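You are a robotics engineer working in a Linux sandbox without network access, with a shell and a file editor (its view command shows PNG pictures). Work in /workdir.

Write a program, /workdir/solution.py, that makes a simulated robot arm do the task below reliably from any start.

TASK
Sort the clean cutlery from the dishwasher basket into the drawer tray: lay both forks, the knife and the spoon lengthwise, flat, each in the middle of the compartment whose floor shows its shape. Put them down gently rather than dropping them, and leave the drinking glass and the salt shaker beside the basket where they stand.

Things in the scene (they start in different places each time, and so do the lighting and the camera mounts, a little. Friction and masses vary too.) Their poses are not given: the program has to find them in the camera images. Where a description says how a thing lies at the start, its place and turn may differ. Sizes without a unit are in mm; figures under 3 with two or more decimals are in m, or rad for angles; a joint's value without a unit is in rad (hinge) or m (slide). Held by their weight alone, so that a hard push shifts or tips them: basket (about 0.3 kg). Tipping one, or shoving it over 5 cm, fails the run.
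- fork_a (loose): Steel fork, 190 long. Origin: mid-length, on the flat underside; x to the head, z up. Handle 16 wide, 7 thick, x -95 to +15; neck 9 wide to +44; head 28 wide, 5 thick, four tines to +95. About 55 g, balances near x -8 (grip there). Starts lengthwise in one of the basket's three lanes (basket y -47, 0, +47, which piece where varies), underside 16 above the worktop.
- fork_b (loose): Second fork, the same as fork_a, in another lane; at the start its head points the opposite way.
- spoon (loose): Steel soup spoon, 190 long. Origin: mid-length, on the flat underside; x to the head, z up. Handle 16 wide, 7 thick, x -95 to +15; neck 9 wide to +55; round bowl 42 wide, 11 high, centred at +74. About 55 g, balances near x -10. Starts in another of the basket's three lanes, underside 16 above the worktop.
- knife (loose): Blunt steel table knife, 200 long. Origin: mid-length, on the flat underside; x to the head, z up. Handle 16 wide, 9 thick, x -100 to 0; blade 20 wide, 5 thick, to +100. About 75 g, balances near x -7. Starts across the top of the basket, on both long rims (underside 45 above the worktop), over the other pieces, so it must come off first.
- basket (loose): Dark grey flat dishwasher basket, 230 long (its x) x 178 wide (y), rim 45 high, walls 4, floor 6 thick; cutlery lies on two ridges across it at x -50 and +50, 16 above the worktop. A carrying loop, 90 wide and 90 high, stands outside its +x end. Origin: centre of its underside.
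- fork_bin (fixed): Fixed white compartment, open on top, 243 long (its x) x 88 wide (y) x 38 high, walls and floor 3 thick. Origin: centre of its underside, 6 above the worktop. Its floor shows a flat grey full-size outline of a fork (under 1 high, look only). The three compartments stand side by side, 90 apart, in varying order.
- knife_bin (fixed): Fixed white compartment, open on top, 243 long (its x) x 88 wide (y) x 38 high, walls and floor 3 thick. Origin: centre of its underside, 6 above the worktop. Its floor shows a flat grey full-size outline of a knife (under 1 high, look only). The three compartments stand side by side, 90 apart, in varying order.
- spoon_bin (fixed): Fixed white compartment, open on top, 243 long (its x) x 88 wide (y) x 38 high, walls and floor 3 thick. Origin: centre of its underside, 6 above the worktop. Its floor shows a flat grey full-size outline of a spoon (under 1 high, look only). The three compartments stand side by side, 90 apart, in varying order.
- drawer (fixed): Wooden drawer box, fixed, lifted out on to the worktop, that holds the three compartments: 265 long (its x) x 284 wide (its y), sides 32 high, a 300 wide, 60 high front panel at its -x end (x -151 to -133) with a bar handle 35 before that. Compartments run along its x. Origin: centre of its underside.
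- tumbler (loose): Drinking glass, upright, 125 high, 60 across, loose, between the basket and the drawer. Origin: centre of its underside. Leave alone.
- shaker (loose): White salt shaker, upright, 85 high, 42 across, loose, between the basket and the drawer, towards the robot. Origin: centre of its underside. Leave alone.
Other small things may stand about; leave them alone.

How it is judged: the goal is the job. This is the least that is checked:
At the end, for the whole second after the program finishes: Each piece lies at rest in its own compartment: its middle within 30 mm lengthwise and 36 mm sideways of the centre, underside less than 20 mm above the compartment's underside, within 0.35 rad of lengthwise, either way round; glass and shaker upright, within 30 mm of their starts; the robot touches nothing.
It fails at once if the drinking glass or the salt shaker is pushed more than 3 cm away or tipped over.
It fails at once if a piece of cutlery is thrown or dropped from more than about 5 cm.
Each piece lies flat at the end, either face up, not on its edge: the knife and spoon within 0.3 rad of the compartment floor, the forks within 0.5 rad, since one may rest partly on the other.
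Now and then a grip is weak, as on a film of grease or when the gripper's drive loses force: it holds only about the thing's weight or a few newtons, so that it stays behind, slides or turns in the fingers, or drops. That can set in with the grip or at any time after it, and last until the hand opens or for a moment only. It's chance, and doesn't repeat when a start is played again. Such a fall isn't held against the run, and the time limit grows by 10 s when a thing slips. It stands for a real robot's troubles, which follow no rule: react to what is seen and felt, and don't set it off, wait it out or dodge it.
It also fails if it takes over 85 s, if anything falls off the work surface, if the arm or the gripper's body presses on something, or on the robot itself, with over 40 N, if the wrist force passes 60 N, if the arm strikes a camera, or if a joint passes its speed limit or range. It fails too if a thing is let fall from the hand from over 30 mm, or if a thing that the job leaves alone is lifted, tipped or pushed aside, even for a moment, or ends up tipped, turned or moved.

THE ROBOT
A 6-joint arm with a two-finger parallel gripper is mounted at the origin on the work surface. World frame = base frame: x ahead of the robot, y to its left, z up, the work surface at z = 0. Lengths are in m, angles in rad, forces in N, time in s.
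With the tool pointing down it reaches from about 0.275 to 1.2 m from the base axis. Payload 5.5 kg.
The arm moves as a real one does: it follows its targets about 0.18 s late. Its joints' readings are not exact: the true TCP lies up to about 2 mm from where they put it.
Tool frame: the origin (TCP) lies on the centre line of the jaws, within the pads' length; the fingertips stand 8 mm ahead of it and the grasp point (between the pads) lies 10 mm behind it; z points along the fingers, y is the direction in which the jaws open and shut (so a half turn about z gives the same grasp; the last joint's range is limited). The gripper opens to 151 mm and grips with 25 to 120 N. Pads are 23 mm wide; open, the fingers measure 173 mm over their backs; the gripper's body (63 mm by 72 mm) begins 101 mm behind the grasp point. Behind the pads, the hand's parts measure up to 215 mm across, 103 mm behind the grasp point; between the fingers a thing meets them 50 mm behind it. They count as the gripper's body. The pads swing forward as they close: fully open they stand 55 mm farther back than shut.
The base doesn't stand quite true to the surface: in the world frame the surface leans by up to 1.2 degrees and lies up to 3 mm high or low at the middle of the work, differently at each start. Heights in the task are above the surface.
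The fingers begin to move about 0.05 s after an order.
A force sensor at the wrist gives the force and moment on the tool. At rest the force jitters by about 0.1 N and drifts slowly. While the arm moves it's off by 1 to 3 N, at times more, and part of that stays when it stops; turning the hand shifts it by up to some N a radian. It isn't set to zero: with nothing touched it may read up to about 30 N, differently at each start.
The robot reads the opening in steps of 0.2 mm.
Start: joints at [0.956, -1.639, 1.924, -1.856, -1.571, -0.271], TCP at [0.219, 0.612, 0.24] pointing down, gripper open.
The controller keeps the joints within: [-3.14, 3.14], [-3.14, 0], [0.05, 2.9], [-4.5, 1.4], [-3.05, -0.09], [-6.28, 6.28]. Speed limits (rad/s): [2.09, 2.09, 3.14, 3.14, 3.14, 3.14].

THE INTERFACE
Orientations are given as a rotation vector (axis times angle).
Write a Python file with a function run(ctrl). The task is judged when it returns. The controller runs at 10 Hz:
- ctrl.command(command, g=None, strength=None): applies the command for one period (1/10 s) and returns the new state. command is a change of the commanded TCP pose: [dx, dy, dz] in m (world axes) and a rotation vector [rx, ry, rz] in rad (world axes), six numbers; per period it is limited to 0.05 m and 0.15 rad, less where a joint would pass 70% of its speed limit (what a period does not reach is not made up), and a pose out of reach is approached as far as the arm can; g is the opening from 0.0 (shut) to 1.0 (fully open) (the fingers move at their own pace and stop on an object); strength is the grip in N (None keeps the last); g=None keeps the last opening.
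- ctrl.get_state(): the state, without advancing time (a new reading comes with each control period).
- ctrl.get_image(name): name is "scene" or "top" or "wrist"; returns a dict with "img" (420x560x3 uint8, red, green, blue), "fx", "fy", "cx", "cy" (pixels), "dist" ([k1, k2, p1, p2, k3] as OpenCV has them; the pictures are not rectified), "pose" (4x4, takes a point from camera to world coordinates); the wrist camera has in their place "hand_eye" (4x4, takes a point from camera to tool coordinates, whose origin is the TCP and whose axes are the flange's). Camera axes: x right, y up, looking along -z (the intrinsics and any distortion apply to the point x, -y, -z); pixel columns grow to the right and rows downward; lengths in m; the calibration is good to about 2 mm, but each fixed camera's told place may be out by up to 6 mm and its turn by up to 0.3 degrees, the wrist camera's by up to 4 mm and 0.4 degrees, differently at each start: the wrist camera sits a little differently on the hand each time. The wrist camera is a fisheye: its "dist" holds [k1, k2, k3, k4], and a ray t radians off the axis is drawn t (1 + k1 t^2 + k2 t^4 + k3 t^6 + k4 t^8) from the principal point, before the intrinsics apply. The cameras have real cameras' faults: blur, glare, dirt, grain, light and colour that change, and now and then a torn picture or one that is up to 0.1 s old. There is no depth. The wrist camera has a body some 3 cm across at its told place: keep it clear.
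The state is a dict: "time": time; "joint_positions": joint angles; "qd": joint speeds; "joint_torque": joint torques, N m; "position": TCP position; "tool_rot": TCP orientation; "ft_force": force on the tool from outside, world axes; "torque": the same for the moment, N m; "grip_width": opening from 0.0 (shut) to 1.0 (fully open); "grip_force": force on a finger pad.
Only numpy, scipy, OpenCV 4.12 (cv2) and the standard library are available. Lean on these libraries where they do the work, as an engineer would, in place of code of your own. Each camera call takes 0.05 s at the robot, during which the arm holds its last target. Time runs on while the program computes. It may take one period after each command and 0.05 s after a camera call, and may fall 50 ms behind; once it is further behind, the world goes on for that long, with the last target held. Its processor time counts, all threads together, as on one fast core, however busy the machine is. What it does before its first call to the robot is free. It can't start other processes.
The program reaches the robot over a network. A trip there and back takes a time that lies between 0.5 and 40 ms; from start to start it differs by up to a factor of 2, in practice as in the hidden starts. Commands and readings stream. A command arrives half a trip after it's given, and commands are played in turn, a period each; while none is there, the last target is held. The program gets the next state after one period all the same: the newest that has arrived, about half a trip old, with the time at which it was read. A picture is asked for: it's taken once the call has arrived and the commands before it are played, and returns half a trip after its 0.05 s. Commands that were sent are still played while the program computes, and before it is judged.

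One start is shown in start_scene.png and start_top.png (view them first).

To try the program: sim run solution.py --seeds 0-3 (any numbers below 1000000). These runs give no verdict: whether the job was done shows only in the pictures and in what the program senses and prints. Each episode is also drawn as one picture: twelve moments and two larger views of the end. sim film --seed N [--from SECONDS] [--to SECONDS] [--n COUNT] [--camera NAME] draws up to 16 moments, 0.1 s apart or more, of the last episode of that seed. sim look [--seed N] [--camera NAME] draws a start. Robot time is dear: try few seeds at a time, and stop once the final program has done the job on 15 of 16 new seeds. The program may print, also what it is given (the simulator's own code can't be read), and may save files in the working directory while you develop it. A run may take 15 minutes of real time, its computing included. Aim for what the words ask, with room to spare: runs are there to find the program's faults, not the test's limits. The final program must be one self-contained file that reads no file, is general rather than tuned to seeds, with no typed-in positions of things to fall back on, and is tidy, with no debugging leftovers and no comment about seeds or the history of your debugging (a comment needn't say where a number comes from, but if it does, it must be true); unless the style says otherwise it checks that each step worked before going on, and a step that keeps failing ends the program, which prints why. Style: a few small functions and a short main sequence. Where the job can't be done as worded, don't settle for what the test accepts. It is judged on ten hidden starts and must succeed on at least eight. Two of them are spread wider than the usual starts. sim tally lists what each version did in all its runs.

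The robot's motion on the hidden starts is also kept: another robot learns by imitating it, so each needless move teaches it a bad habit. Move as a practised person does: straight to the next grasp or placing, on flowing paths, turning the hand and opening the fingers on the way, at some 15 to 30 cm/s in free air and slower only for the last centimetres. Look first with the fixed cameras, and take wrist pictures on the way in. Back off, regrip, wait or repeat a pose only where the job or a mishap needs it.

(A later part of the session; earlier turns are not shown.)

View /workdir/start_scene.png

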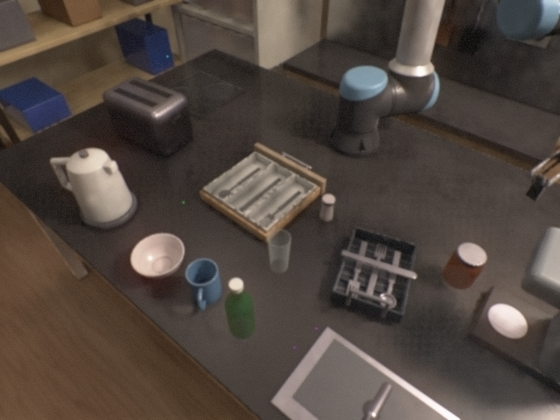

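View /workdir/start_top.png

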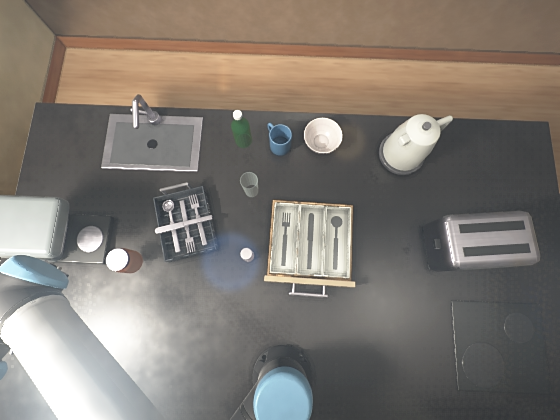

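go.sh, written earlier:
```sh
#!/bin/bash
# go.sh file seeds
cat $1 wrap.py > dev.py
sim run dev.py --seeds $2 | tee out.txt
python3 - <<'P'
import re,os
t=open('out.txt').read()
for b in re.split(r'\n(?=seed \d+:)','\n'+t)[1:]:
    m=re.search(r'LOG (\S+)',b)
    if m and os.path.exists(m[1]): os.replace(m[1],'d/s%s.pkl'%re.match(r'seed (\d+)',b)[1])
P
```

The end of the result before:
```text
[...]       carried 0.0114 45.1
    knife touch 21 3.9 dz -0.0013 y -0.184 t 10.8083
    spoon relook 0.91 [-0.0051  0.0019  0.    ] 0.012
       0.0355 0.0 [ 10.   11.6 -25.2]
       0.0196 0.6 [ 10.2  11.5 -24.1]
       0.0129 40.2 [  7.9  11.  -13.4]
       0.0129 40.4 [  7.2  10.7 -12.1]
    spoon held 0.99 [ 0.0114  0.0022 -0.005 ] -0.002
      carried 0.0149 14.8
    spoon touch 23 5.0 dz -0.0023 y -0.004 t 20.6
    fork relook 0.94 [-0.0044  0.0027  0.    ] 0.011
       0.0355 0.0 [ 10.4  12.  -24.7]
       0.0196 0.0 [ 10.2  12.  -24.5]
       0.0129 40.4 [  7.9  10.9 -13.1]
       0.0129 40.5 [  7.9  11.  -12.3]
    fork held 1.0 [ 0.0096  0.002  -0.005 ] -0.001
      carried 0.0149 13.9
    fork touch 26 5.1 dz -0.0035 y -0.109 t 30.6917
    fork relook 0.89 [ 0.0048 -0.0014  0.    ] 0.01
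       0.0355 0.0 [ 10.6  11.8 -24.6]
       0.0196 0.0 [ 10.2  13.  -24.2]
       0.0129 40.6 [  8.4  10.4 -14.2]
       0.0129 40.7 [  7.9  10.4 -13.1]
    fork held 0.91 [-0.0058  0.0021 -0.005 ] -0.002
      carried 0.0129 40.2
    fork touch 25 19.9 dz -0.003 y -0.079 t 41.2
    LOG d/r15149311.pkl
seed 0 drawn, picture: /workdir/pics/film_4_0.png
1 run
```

```bash
cd /workdir; cat > show.py <<'E'
import sys,pickle,cv2,numpy as np
l=pickle.load(open('d/s%s.pkl'%sys.argv[1],'rb'))
idx=[int(a) for a in sys.argv[2:]] or range(len(l['img']))
ims=[]
for i in idx:
    n,p,s,k=l['img'][i]; im=np.ascontiguousarray(p['img'][...,::-1]); cv2.putText(im,'%d t%.1f'%(i,s['time']),(5,25),0,.8,(0,255,255),2); ims.append(im)
c=5 if len(ims)>12 else 3
while len(ims)%c: ims.append(ims[0]*0)
m=np.vstack([np.hstack(ims[i:i+c]) for i in range(0,len(ims),c)])
if c==5: m=cv2.resize(m,None,fx=.65,fy=.65,interpolation=cv2.INTER_AREA)
cv2.imwrite('m.png',m)
E
cat > tr.py <<'E'
import sys,pickle,numpy as np
np.set_printoptions(suppress=True,linewidth=200)
l=pickle.load(open('d/s%s.pkl'%sys.argv[1],'rb'))
for a,s in l['st']:
    if float(sys.argv[2])<=s['time']<=float(sys.argv[3]): print('%.2f'%s['time'],(s['position']*1000).round(1),s['ft_force'].round(1),s['torque'].round(3),'w%.1f F%.1f'%(s['grip_width']*151,s['grip_force']),a[1])
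E
python3 show.py 0; python3 tr.py 0 3.3 11.6;  python3 tr.py 0 14.5 21
```

View /workdir/m.png

View /workdir/pics/film_4_0.png

```text
3.37 [483.4 356.8  75.4] [  6.8  14.  -25.3] [ 0.368 -0.438 -0.152] w40.0 F0.0 0.26490066225165565
3.47 [482.9 355.8  66.8] [  6.7  15.1 -25.2] [ 0.392 -0.435 -0.162] w40.0 F0.0 0.26490066225165565
3.57 [482.6 355.1  61.4] [  6.9  14.4 -25.2] [ 0.38  -0.44  -0.155] w40.0 F0.0 None
3.67 [482.5 354.9  58.8] [  7.   14.7 -25.3] [ 0.393 -0.451 -0.162] w37.5 F0.0 0.0
3.77 [482.5 354.8  57.9] [  7.   14.8 -24.9] [ 0.396 -0.444 -0.163] w21.6 F0.0 0.0
3.87 [483.1 354.9  58.1] [  5.3  14.  -15.9] [ 0.075  0.226 -0.116] w12.9 F40.4 0.0
3.97 [483.2 355.   58.1] [  4.9  13.8 -14.3] [ 0.019  0.385 -0.109] w12.9 F40.6 0.0
4.14 [483.2 354.9  58.1] [  5.9  14.4 -17.2] [ 0.295 -0.089 -0.119] w12.9 F40.3 None
4.24 [482.6 354.7  58.8] [  6.9  14.6 -25.9] [ 0.377 -0.429 -0.156] w12.7 F40.2 None
4.34 [482.3 354.6  62.8] [  6.7  14.6 -26.9] [ 0.376 -0.434 -0.15 ] w12.7 F40.2 None
4.44 [482.4 354.6  71.1] [  7.2  14.6 -26.5] [ 0.385 -0.453 -0.153] w12.7 F40.2 None
4.54 [482.4 354.7  83.9] [  7.4  15.5 -26.8] [ 0.399 -0.449 -0.154] w12.7 F40.3 None
4.64 [482.6 354.6 101.2] [  7.8  15.4 -26.1] [ 0.497 -0.458 -0.156] w12.7 F40.3 None
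4.74 [482.7 351.7 120.4] [  7.3  15.9 -24.8] [ 0.695 -0.466 -0.165] w12.7 F40.3 None
4.92 [481.3 334.3 146.4] [  7.5  16.2 -24.6] [ 0.58  -0.467 -0.162] w12.7 F40.3 None
5.03 [479.9 321.3 154. ] [  7.7  16.  -25.7] [ 0.593 -0.443 -0.15 ] w12.7 F40.3 None
5.12 [478.2 302.2 161.1] [  6.   15.3 -26. ] [ 0.464 -0.452 -0.156] w12.7 F40.3 None
5.22 [476.3 280.1 167.2] [  8.7  14.1 -25.3] [ 0.402 -0.457 -0.165] w12.7 F40.3 None
5.33 [474.2 256.6 172. ] [  7.6  15.  -26.2] [ 0.371 -0.437 -0.162] w12.7 F40.3 None
5.42 [472.  232.6 175.8] [  7.6  15.  -25.7] [ 0.327 -0.437 -0.159] w12.7 F40.3 None
5.53 [469.8 208.2 178.8] [  8.   14.3 -24.3] [ 0.32  -0.434 -0.164] w12.7 F40.3 None
5.62 [467.5 183.8 181. ] [  7.9  15.  -25.2] [ 0.309 -0.438 -0.155] w12.7 F40.3 None
5.72 [465.3 159.3 182.8] [  9.3  13.6 -24.4] [ 0.302 -0.421 -0.145] w12.7 F40.3 None
5.83 [463.  134.8 183.9] [  9.1  13.5 -25. ] [ 0.282 -0.414 -0.144] w12.7 F40.3 None
5.92 [460.7 110.2 184.6] [  9.6  14.4 -23.9] [ 0.277 -0.4   -0.126] w12.7 F40.3 None
6.03 [458.5  85.6 184.8] [  9.   14.6 -24.4] [ 0.269 -0.383 -0.143] w12.7 F40.3 None
6.12 [456.2  61.1 184.6] [  9.   14.4 -25.1] [ 0.245 -0.383 -0.133] w12.7 F40.3 None
6.22 [454.   36.5 183.9] [  8.4  12.7 -25. ] [ 0.239 -0.373 -0.122] w12.7 F40.3 None
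6.33 [451.7  12.  182.7] [  8.5  13.  -24.1] [ 0.239 -0.366 -0.119] w12.7 F40.3 None
6.42 [449.4 -12.5 181. ] [  8.6  13.5 -26.1] [ 0.234 -0.353 -0.112] w12.7 F40.3 None
6.53 [447.2 -36.9 178.8] [  8.9  12.3 -25.5] [ 0.209 -0.354 -0.111] w12.7 F40.3 None
6.62 [445.  -61.3 175.9] [  9.3  13.2 -24.9] [ 0.205 -0.33  -0.098] w12.7 F40.3 None
6.72 [442.7 -85.5 172.1] [ 10.5  12.7 -24.5] [ 0.199 -0.319 -0.085] w12.7 F40.3 None
6.83 [ 440.5 -109.3  167.3] [ 10.9  12.2 -24.9] [ 0.152 -0.319 -0.09 ] w12.7 F40.3 None
6.92 [ 438.3 -131.7  161.3] [  9.   12.4 -24.3] [ 0.074 -0.299 -0.078] w12.7 F40.3 None
7.03 [ 436.4 -151.   154.4] [ 10.1  11.1 -25.1] [ 0.014 -0.281 -0.074] w12.7 F40.3 None
7.12 [ 434.9 -165.9  146.6] [  9.6  11.6 -24.4] [ 0.004 -0.268 -0.065] w12.7 F40.3 None
7.22 [ 433.7 -175.7  138.7] [ 10.1  11.5 -25.6] [ 0.015 -0.267 -0.06 ] w12.7 F40.3 None
7.33 [ 433.  -180.9  131.8] [ 10.5  11.8 -25.8] [ 0.074 -0.265 -0.069] w12.7 F40.3 None
7.42 [ 432.7 -183.1  127.3] [  9.7  12.2 -26. ] [ 0.137 -0.28  -0.07 ] w12.7 F40.3 None
7.53 [ 432.6 -183.9  125.2] [ 10.4  12.4 -25.8] [ 0.189 -0.28  -0.061] w13.2 F35.8 None
7.71 [ 432.7 -184.3  124.1] [ 10.2  12.5 -25.1] [ 0.198 -0.282 -0.071] w11.4 F45.1 None
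7.81 [ 432.6 -184.4  122.9] [ 10.5  12.4 -25. ] [ 0.195 -0.292 -0.067] w11.4 F45.1 None
7.91 [ 432.5 -184.5  119. ] [ 10.2  12.8 -24.3] [ 0.185 -0.298 -0.081] w11.4 F45.1 None
8.01 [ 432.  -184.6  111.5] [  9.9  11.9 -24.5] [ 0.197 -0.298 -0.068] w11.4 F45.1 None
8.11 [ 431.3 -184.6  100. ] [ 10.2  12.1 -24.2] [ 0.192 -0.29  -0.071] w11.4 F45.1 None
8.21 [ 430.4 -184.7   85.4] [  9.1  12.7 -24.6] [ 0.183 -0.282 -0.066] w11.4 F45.1 None
8.31 [ 429.3 -184.5   70.2] [  9.9  11.9 -25.6] [ 0.195 -0.26  -0.064] w11.4 F45.1 None
8.41 [ 428.2 -184.4   56.7] [ 10.   12.  -25.6] [ 0.185 -0.271 -0.068] w11.4 F45.1 None
8.51 [ 427.4 -184.3   45.9] [ 10.   13.2 -26. ] [ 0.198 -0.276 -0.063] w11.4 F45.1 None
8.61 [ 426.8 -184.2   37.9] [ 10.   11.6 -26.5] [ 0.195 -0.268 -0.067] w11.4 F45.1 None
8.71 [ 426.4 -184.1   32.9] [ 10.1  11.8 -25.4] [ 0.188 -0.274 -0.066] w11.4 F45.1 None
8.81 [ 426.2 -184.1   30.4] [ 10.1  12.2 -25. ] [ 0.192 -0.296 -0.055] w11.4 F45.2 None
8.91 [ 426.3 -184.2   29.3] [  9.8  12.1 -23.9] [ 0.227 -0.336 -0.053] w11.4 F45.3 None
9.01 [ 426.3 -184.3   28.6] [  9.7  12.3 -23.4] [ 0.226 -0.346 -0.054] w11.4 F45.3 None
9.11 [ 426.3 -184.3   28.2] [  9.4  12.  -23.3] [ 0.224 -0.352 -0.053] w11.4 F45.3 None
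9.21 [ 426.3 -184.3   27.7] [  9.3  11.9 -23.1] [ 0.221 -0.35  -0.051] w11.4 F45.4 None
9.31 [ 426.4 -184.3   27.4] [  9.5  11.9 -22.6] [ 0.23  -0.366 -0.053] w11.4 F45.4 None
9.41 [ 426.4 -184.4   27. ] [  9.4  12.3 -22.3] [ 0.226 -0.383 -0.052] w11.4 F45.4 None
9.51 [ 426.4 -184.4   26.6] [  9.6  12.3 -22.5] [ 0.235 -0.403 -0.057] w11.4 F45.5 None
9.61 [ 426.4 -184.4   26.2] [  9.7  12.1 -21.9] [ 0.236 -0.402 -0.049] w11.4 F45.5 None
9.71 [ 426.4 -184.4   25.8] [  9.4  12.1 -21.9] [ 0.23  -0.405 -0.045] w11.4 F45.5 None
9.81 [ 426.4 -184.4   25.4] [  9.3  11.9 -21.5] [ 0.234 -0.429 -0.048] w11.4 F45.5 None
9.91 [ 426.5 -184.4   25.1] [  9.2  12.  -21.2] [ 0.24  -0.437 -0.054] w11.4 F45.6 None
10.01 [ 426.4 -184.4   24.6] [  9.1  12.  -20.9] [ 0.247 -0.432 -0.056] w11.4 F45.6 None
10.11 [ 426.5 -184.5   24.3] [  9.   12.2 -20.5] [ 0.245 -0.452 -0.045] w11.4 F45.6 None
10.21 [ 426.5 -184.5   23.9] [  9.1  12.3 -20.5] [ 0.253 -0.448 -0.056] w11.4 F45.6 None
10.31 [ 426.6 -184.5   23.5] [  9.2  11.9 -20.4] [ 0.252 -0.467 -0.053] w11.4 F45.7 None
10.41 [ 426.5 -184.5   23.1] [  8.9  12.2 -20.6] [ 0.238 -0.417 -0.049] w11.4 F45.6 None
10.51 [ 426.5 -184.5   22.7] [  9.3  12.3 -20.3] [ 0.254 -0.458 -0.049] w11.4 F45.7 None
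10.61 [ 426.5 -184.5   22.3] [  9.3  12.  -20.8] [ 0.244 -0.46  -0.061] w11.4 F45.6 None
10.71 [ 426.5 -184.5   21.9] [  9.2  12.1 -20.4] [ 0.237 -0.436 -0.062] w11.4 F45.7 None
10.81 [ 426.5 -184.5   21.5] [  8.6  12.5 -16.6] [ 0.462 -0.275 -0.043] w11.4 F46.1 None
10.91 [ 426.8 -184.7   21.4] [ 11.2  11.9 -22.8] [ 0.175 -0.734 -0.063] w14.2 F21.0 0.1456953642384106
11.01 [ 426.2 -184.3   21. ] [ 10.1  12.3 -24.8] [ 0.193 -0.276 -0.064] w21.9 F0.0 None
11.11 [ 426.2 -184.3   21.3] [  9.9  12.2 -24.7] [ 0.186 -0.292 -0.067] w22.1 F0.0 None
11.29 [ 426.3 -184.2   21.5] [  9.9  12.1 -25.2] [ 0.172 -0.289 -0.066] w22.1 F0.0 None
11.39 [ 426.1 -184.2   22.8] [ 10.   12.1 -25.2] [ 0.186 -0.288 -0.065] w22.1 F0.0 None
11.49 [ 426.1 -184.1   27.1] [  9.9  12.5 -26.4] [ 0.189 -0.279 -0.064] w22.1 F0.0 None
11.59 [ 426.1 -184.1   35.6] [  9.8  12.6 -25.3] [ 0.187 -0.276 -0.057] w24.6 F0.0 0.25165562913907286
14.57 [467.8 329.7  44.7] [ 10.2  11.2 -24.9] [ 0.194 -0.242 -0.044] w38.0 F0.0 None
14.67 [467.4 329.8  35.6] [ 10.1  11.6 -25. ] [ 0.193 -0.237 -0.04 ] w38.0 F0.0 None
14.77 [467.2 329.8  29.8] [ 10.3  11.9 -24.7] [ 0.193 -0.248 -0.039] w38.0 F0.0 None
14.87 [467.1 329.9  27.1] [ 10.   11.6 -25.2] [ 0.19  -0.253 -0.038] w35.5 F0.0 0.0
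14.97 [467.2 329.9  26.1] [ 10.2  11.5 -24.1] [ 0.433 -0.286 -0.047] w19.6 F0.6 0.0
15.07 [467.8 330.1  26.3] [  7.9  11.  -13.4] [-0.08   0.622 -0.042] w12.9 F40.2 0.0
15.17 [467.9 330.2  26.3] [  7.2  10.7 -12.1] [-0.164  0.839 -0.044] w12.9 F40.4 0.0
15.34 [467.4 330.   25.8] [ 10.3  11.6 -24.3] [ 0.222 -0.345 -0.033] w14.9 F13.9 None
15.44 [467.1 329.9  26.9] [ 10.1  11.5 -25.7] [ 0.178 -0.236 -0.035] w14.9 F13.8 None
15.54 [467.  329.9  31.2] [ 10.   11.2 -26.1] [ 0.173 -0.25  -0.039] w14.9 F13.8 None
15.64 [467.  329.9  39.8] [ 11.   11.2 -26.4] [ 0.186 -0.268 -0.042] w14.9 F13.8 None
15.74 [467.1 329.9  53. ] [ 11.1  11.6 -25.6] [ 0.177 -0.24  -0.044] w14.9 F13.8 None
15.84 [467.3 330.   70.5] [ 10.5  12.1 -25.8] [ 0.182 -0.232 -0.037] w14.9 F13.8 None
15.94 [467.6 330.   90.7] [ 10.4  11.9 -25.6] [ 0.2   -0.26  -0.044] w14.9 F14.7 None
16.12 [467.9 329.1 123. ] [ 10.8  12.9 -24.5] [ 0.41  -0.281 -0.039] w14.9 F14.7 None
16.22 [466.7 323.1 136.7] [ 10.3  13.1 -25.4] [ 0.517 -0.248 -0.035] w14.9 F14.8 None
16.32 [465.1 309.  151.2] [ 10.6  13.2 -24.7] [ 0.437 -0.276 -0.038] w14.9 F14.8 None
16.42 [462.7 288.  163.3] [  9.5  11.3 -24.1] [ 0.327 -0.256 -0.051] w14.9 F14.8 None
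16.52 [459.7 263.  172.2] [  9.8  13.1 -24. ] [ 0.243 -0.253 -0.05 ] w14.9 F14.8 None
16.62 [456.2 235.9 178.3] [  9.8  11.5 -25.3] [ 0.212 -0.239 -0.056] w14.9 F14.8 None
16.72 [452.8 207.8 182.2] [ 10.   13.2 -24.9] [ 0.201 -0.252 -0.056] w14.9 F14.8 None
16.82 [449.1 179.3 184.1] [ 10.5  12.4 -24.1] [ 0.194 -0.247 -0.055] w14.9 F14.8 None
16.92 [445.5 150.6 184.2] [ 10.2  12.  -25.4] [ 0.179 -0.262 -0.043] w14.9 F14.8 None
17.02 [441.8 122.  182.7] [  9.9  12.1 -24.2] [ 0.186 -0.252 -0.052] w14.9 F14.8 None
17.12 [438.2  93.8 179.3] [ 10.3  12.6 -23.4] [ 0.153 -0.273 -0.062] w14.9 F14.8 None
17.22 [434.6  66.2 173.6] [ 10.2  11.5 -25. ] [ 0.125 -0.264 -0.068] w14.9 F14.8 None
17.32 [431.3  40.3 165.1] [  9.7  11.4 -24.2] [ 0.028 -0.252 -0.058] w14.9 F14.8 None
17.42 [428.5  18.5 152.3] [  9.4  10.5 -25.4] [-0.144 -0.245 -0.069] w14.9 F14.8 None
17.52 [426.6   5.  135.1] [ 10.1  11.9 -25.6] [-0.074 -0.242 -0.055] w14.9 F14.8 None
17.70 [424.7  -2.8 103.6] [  9.1  12.1 -25. ] [ 0.158 -0.225 -0.065] w14.9 F14.8 None
17.80 [425.   -3.9  90.3] [ 10.4  12.  -23.9] [ 0.174 -0.28  -0.07 ] w14.9 F14.8 None
17.90 [424.9  -4.3  74.4] [ 10.3  12.9 -25.5] [ 0.185 -0.275 -0.064] w14.9 F14.8 None
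18.00 [424.7  -4.3  59.3] [  9.6  12.9 -25.7] [ 0.196 -0.279 -0.062] w14.9 F14.8 None
18.10 [424.5  -4.2  47. ] [  9.6  11.9 -25.7] [ 0.185 -0.28  -0.076] w14.9 F14.8 None
18.20 [424.4  -4.2  37.9] [  9.6  11.5 -26.3] [ 0.184 -0.28  -0.066] w14.9 F14.8 None
18.30 [424.3  -4.1  32.1] [ 10.8  12.  -25.4] [ 0.189 -0.293 -0.065] w14.9 F14.8 None
18.40 [424.2  -4.1  29.2] [ 10.3  12.2 -25.2] [ 0.187 -0.285 -0.064] w14.9 F14.8 None
18.50 [424.3  -4.2  28. ] [ 10.   11.9 -24.9] [ 0.189 -0.298 -0.064] w14.9 F14.8 None
18.60 [424.4  -4.2  27.3] [  9.8  12.3 -24.7] [ 0.179 -0.29  -0.07 ] w14.9 F14.8 None
18.70 [424.4  -4.2  26.8] [ 10.3  12.2 -25. ] [ 0.191 -0.28  -0.063] w14.9 F14.8 None
18.80 [424.4  -4.2  26.3] [ 10.   12.4 -25.2] [ 0.198 -0.286 -0.07 ] w14.9 F14.8 None
18.90 [424.4  -4.2  25.9] [ 10.2  12.1 -25.1] [ 0.188 -0.297 -0.071] w14.9 F14.8 None
19.00 [424.4  -4.2  25.5] [ 10.   11.7 -25. ] [ 0.181 -0.284 -0.071] w14.9 F14.8 None
19.10 [424.4  -4.2  25.1] [ 10.4  12.1 -25. ] [ 0.187 -0.285 -0.071] w14.9 F14.8 None
19.20 [424.3  -4.2  24.7] [ 10.2  12.1 -24.9] [ 0.189 -0.291 -0.071] w14.9 F14.8 None
19.30 [424.4  -4.2  24.3] [  9.9  12.2 -25. ] [ 0.191 -0.284 -0.067] w14.9 F14.8 None
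19.40 [424.3  -4.2  23.9] [  9.9  11.9 -25.3] [ 0.19  -0.279 -0.066] w14.9 F14.8 None
19.50 [424.4  -4.2  23.5] [ 10.1  12.3 -25. ] [ 0.19  -0.288 -0.066] w14.9 F14.8 None
19.60 [424.4  -4.2  23.1] [ 10.4  12.5 -25. ] [ 0.193 -0.286 -0.059] w14.9 F14.8 None
19.70 [424.4  -4.2  22.7] [ 10.3  12.3 -25.2] [ 0.196 -0.288 -0.06 ] w14.9 F14.8 None
19.80 [424.4  -4.2  22.3] [ 10.2  12.7 -24.8] [ 0.197 -0.293 -0.064] w14.9 F14.8 None
19.90 [424.4  -4.2  21.9] [  9.8  12.3 -24.9] [ 0.199 -0.292 -0.055] w14.9 F14.8 None
20.00 [424.4  -4.2  21.5] [ 10.2  12.4 -24.9] [ 0.191 -0.293 -0.067] w14.9 F14.8 None
20.10 [424.4  -4.2  21.1] [ 10.1  12.3 -24.8] [ 0.193 -0.296 -0.066] w14.9 F14.8 None
20.20 [424.4  -4.2  20.7] [ 10.3  12.2 -24.7] [ 0.191 -0.288 -0.065] w14.9 F14.8 None
20.30 [424.3  -4.1  20.3] [ 10.1  12.3 -24.7] [ 0.198 -0.276 -0.066] w14.9 F14.8 None
20.40 [424.4  -4.2  19.9] [ 10.   12.2 -24.9] [ 0.186 -0.287 -0.063] w14.9 F14.8 None
20.50 [424.4  -4.2  19.5] [ 10.4  12.2 -25.1] [ 0.184 -0.293 -0.071] w14.9 F14.8 None
20.60 [424.5  -4.3  19.3] [ 10.4  12.2 -20. ] [ 0.276 -0.21  -0.053] w14.9 F17.5 None
20.70 [424.9  -4.4  19.1] [ 10.5  12.1 -24.8] [ 0.095 -0.298 -0.059] w17.4 F0.2 0.1456953642384106
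20.80 [424.4  -4.2  18.9] [ 10.3  12.2 -24.5] [ 0.195 -0.281 -0.064] w22.1 F0.0 None
20.90 [424.5  -4.2  19.2] [ 10.3  12.3 -24.5] [ 0.178 -0.291 -0.073] w22.1 F0.0 None
```

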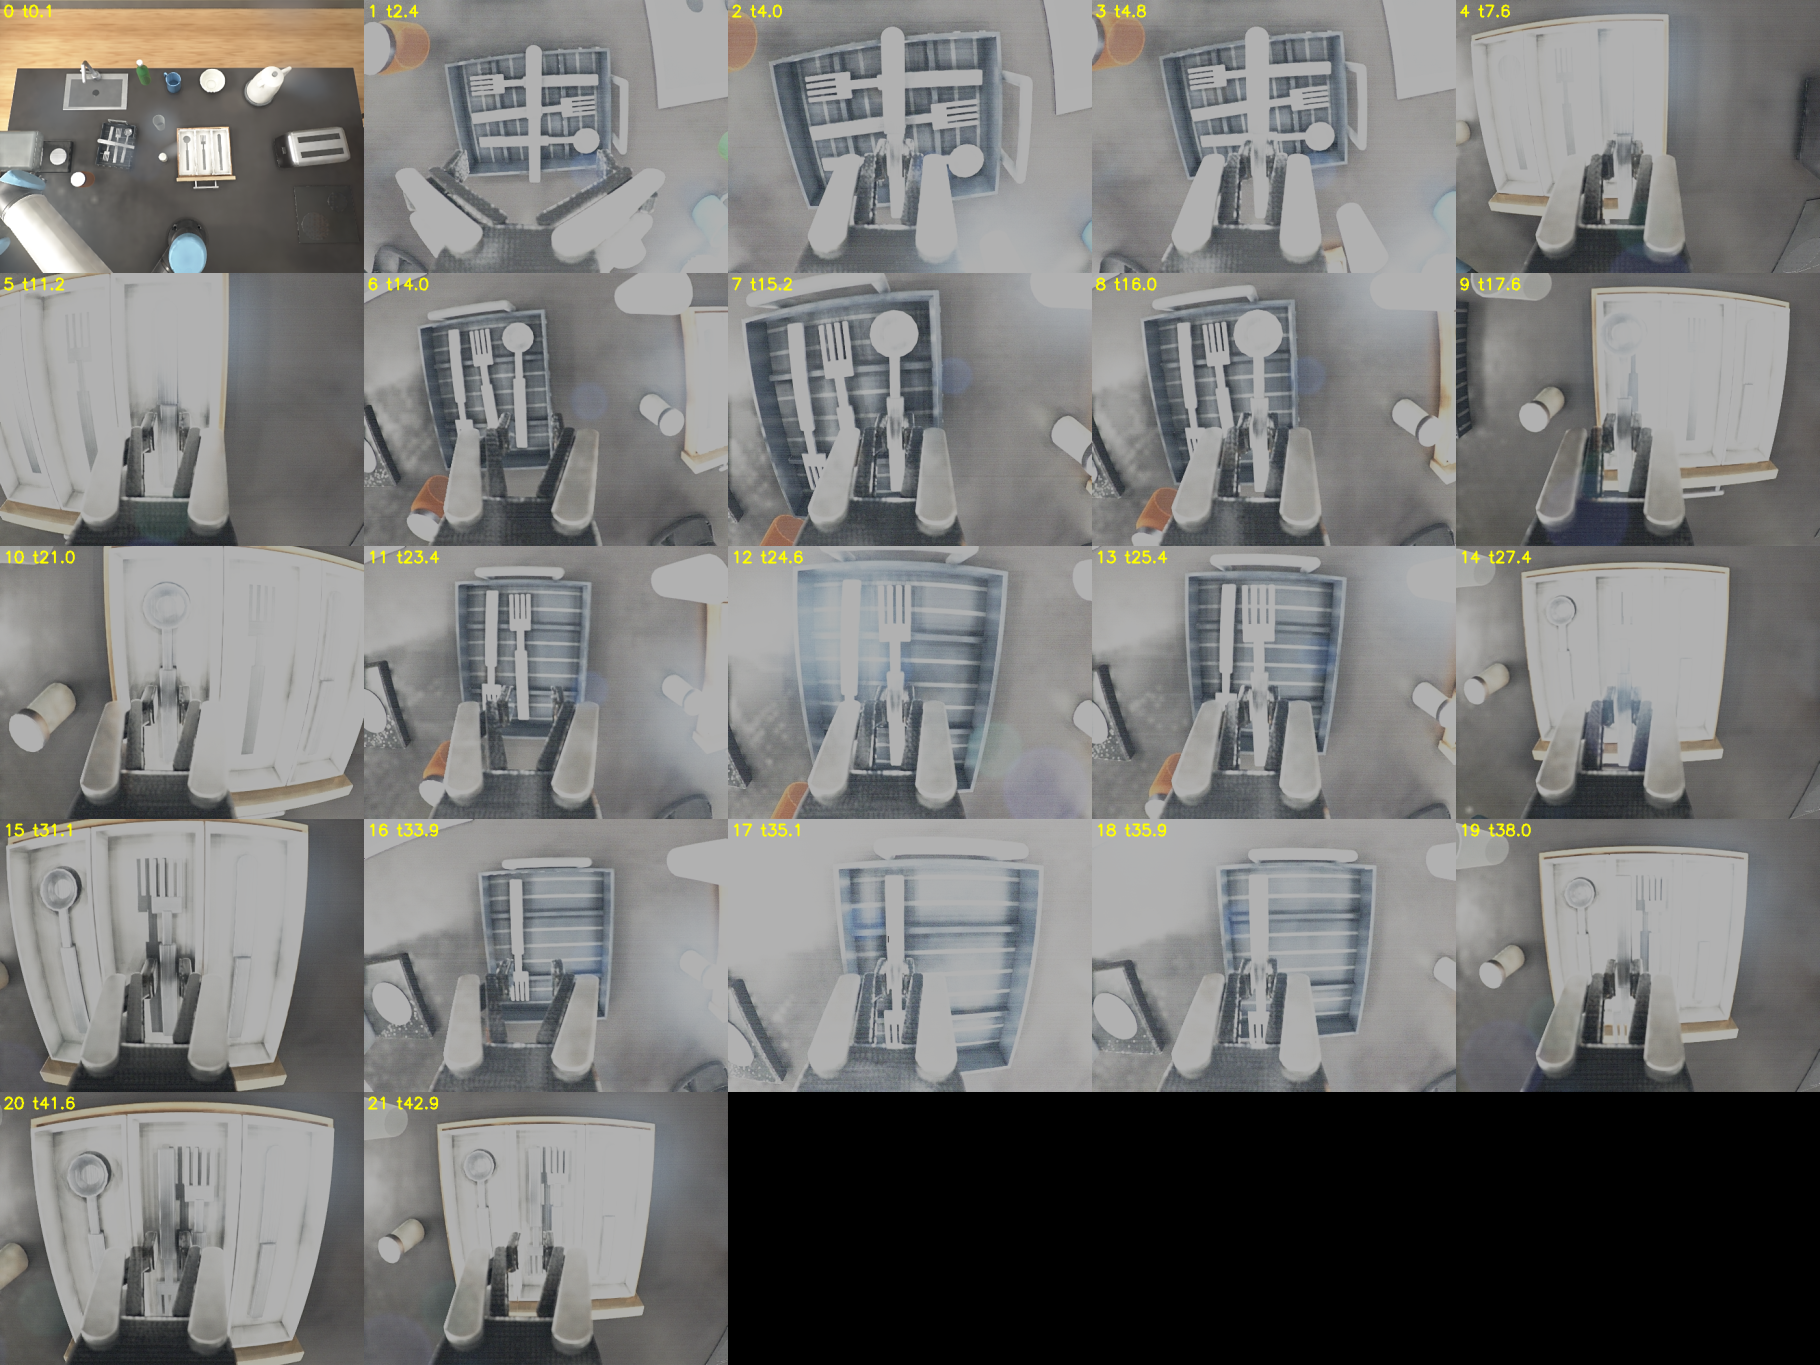

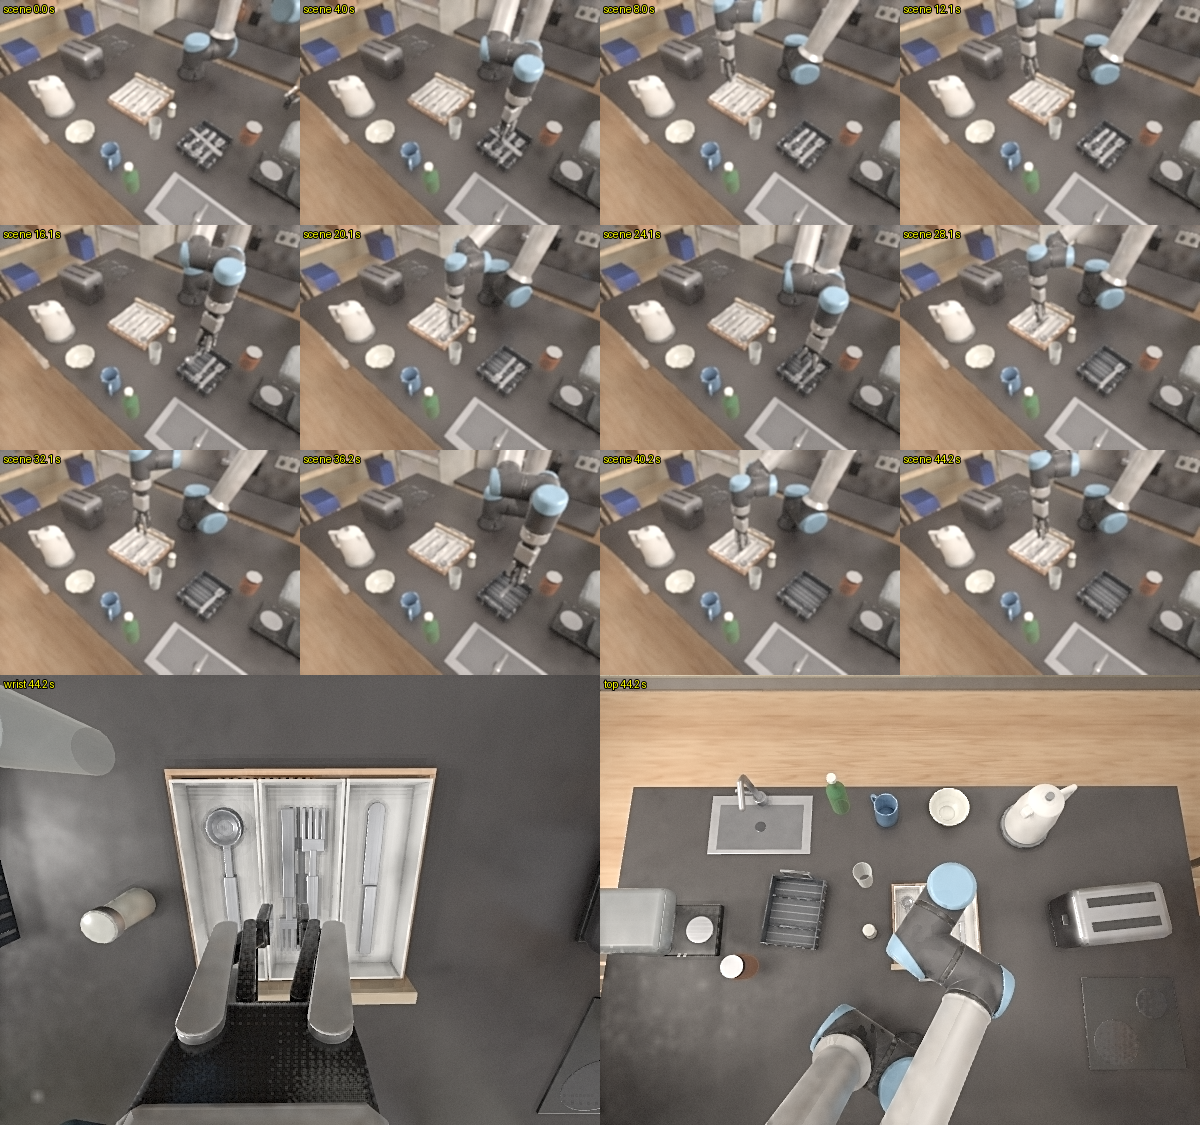

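```bash
cd /workdir; cat > g2.py <<'E'
def run(ctrl):
    for n in ['wrist','wrist','top','scene']: ctrl.get_image(n)
E
./go.sh g2.py 100-119 >/dev/null; python3 -c "
import cv2,numpy as np,pickle
np.set_printoptions(suppress=True,linewidth=200,precision=4)
ims=[]
for i in range(100,120):
    p=pickle.load(open('d/s%d.pkl'%i,'rb'))['img'][0][1]; ims.append(p['img'][220:,:,::-1]); print(p['hand_eye'][:3,3],p['hand_eye'][:3,2],p['fx'],p['fy'],p['cx'],p['cy'],p['dist'])
ims.append(ims[0]*0)
cv2.imwrite('m.png',np.vstack([np.hstack(ims[i:i+3]) for i in range(0,21,3)]))
l=pickle.load(open('d/s0.pkl','rb'))['img']
cv2.imwrite('w.png',cv2.resize(np.hstack([l[i][1]['img'][30:350,130:400,::-1] for i in (1,2,7)]),None,fx=2,fy=2))"
```

View /workdir/m.png

View /workdir/w.png

```text
[ 0.091   0.0145 -0.2154] [ 0.3404 -0.0009 -0.9403] 366.8875 366.625 279.5 209.5 [-0.012  0.     0.     0.   ]
[ 0.091   0.0145 -0.2154] [ 0.3404 -0.0009 -0.9403] 366.8875 366.625 279.5 209.5 [-0.012  0.     0.     0.   ]
[ 0.091   0.0145 -0.2154] [ 0.3404 -0.0009 -0.9403] 366.8875 366.625 279.5 209.5 [-0.012  0.     0.     0.   ]
[ 0.091   0.0145 -0.2154] [ 0.3404 -0.0009 -0.9403] 366.8875 366.625 279.5 209.5 [-0.012  0.     0.     0.   ]
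[ 0.091   0.0145 -0.2154] [ 0.3404 -0.0009 -0.9403] 366.8875 366.625 279.5 209.5 [-0.012  0.     0.     0.   ]
[ 0.091   0.0145 -0.2154] [ 0.3404 -0.0009 -0.9403] 366.8875 366.625 279.5 209.5 [-0.012  0.     0.     0.   ]
[ 0.091   0.0145 -0.2154] [ 0.3404 -0.0009 -0.9403] 366.8875 366.625 279.5 209.5 [-0.012  0.     0.     0.   ]
[ 0.091   0.0145 -0.2154] [ 0.3404 -0.0009 -0.9403] 366.8875 366.625 279.5 209.5 [-0.012  0.     0.     0.   ]
[ 0.091   0.0145 -0.2154] [ 0.3404 -0.0009 -0.9403] 366.8875 366.625 279.5 209.5 [-0.012  0.     0.     0.   ]
[ 0.091   0.0145 -0.2154] [ 0.3404 -0.0009 -0.9403] 366.8875 366.625 279.5 209.5 [-0.012  0.     0.     0.   ]
[ 0.091   0.0145 -0.2154] [ 0.3404 -0.0009 -0.9403] 366.8875 366.625 279.5 209.5 [-0.012  0.     0.     0.   ]
[ 0.091   0.0145 -0.2154] [ 0.3404 -0.0009 -0.9403] 366.8875 366.625 279.5 209.5 [-0.012  0.     0.     0.   ]
[ 0.091   0.0145 -0.2154] [ 0.3404 -0.0009 -0.9403] 366.8875 366.625 279.5 209.5 [-0.012  0.     0.     0.   ]
[ 0.091   0.0145 -0.2154] [ 0.3404 -0.0009 -0.9403] 366.8875 366.625 279.5 209.5 [-0.012  0.     0.     0.   ]
[ 0.091   0.0145 -0.2154] [ 0.3404 -0.0009 -0.9403] 366.8875 366.625 279.5 209.5 [-0.012  0.     0.     0.   ]
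[ 0.091   0.0145 -0.2154] [ 0.3404 -0.0009 -0.9403] 366.8875 366.625 279.5 209.5 [-0.012  0.     0.     0.   ]
[ 0.091   0.0145 -0.2154] [ 0.3404 -0.0009 -0.9403] 366.8875 366.625 279.5 209.5 [-0.012  0.     0.     0.   ]
[ 0.091   0.0145 -0.2154] [ 0.3404 -0.0009 -0.9403] 366.8875 366.625 279.5 209.5 [-0.012  0.     0.     0.   ]
[ 0.091   0.0145 -0.2154] [ 0.3404 -0.0009 -0.9403] 366.8875 366.625 279.5 209.5 [-0.012  0.     0.     0.   ]
[ 0.091   0.0145 -0.2154] [ 0.3404 -0.0009 -0.9403] 366.8875 366.625 279.5 209.5 [-0.012  0.     0.     0.   ]
```

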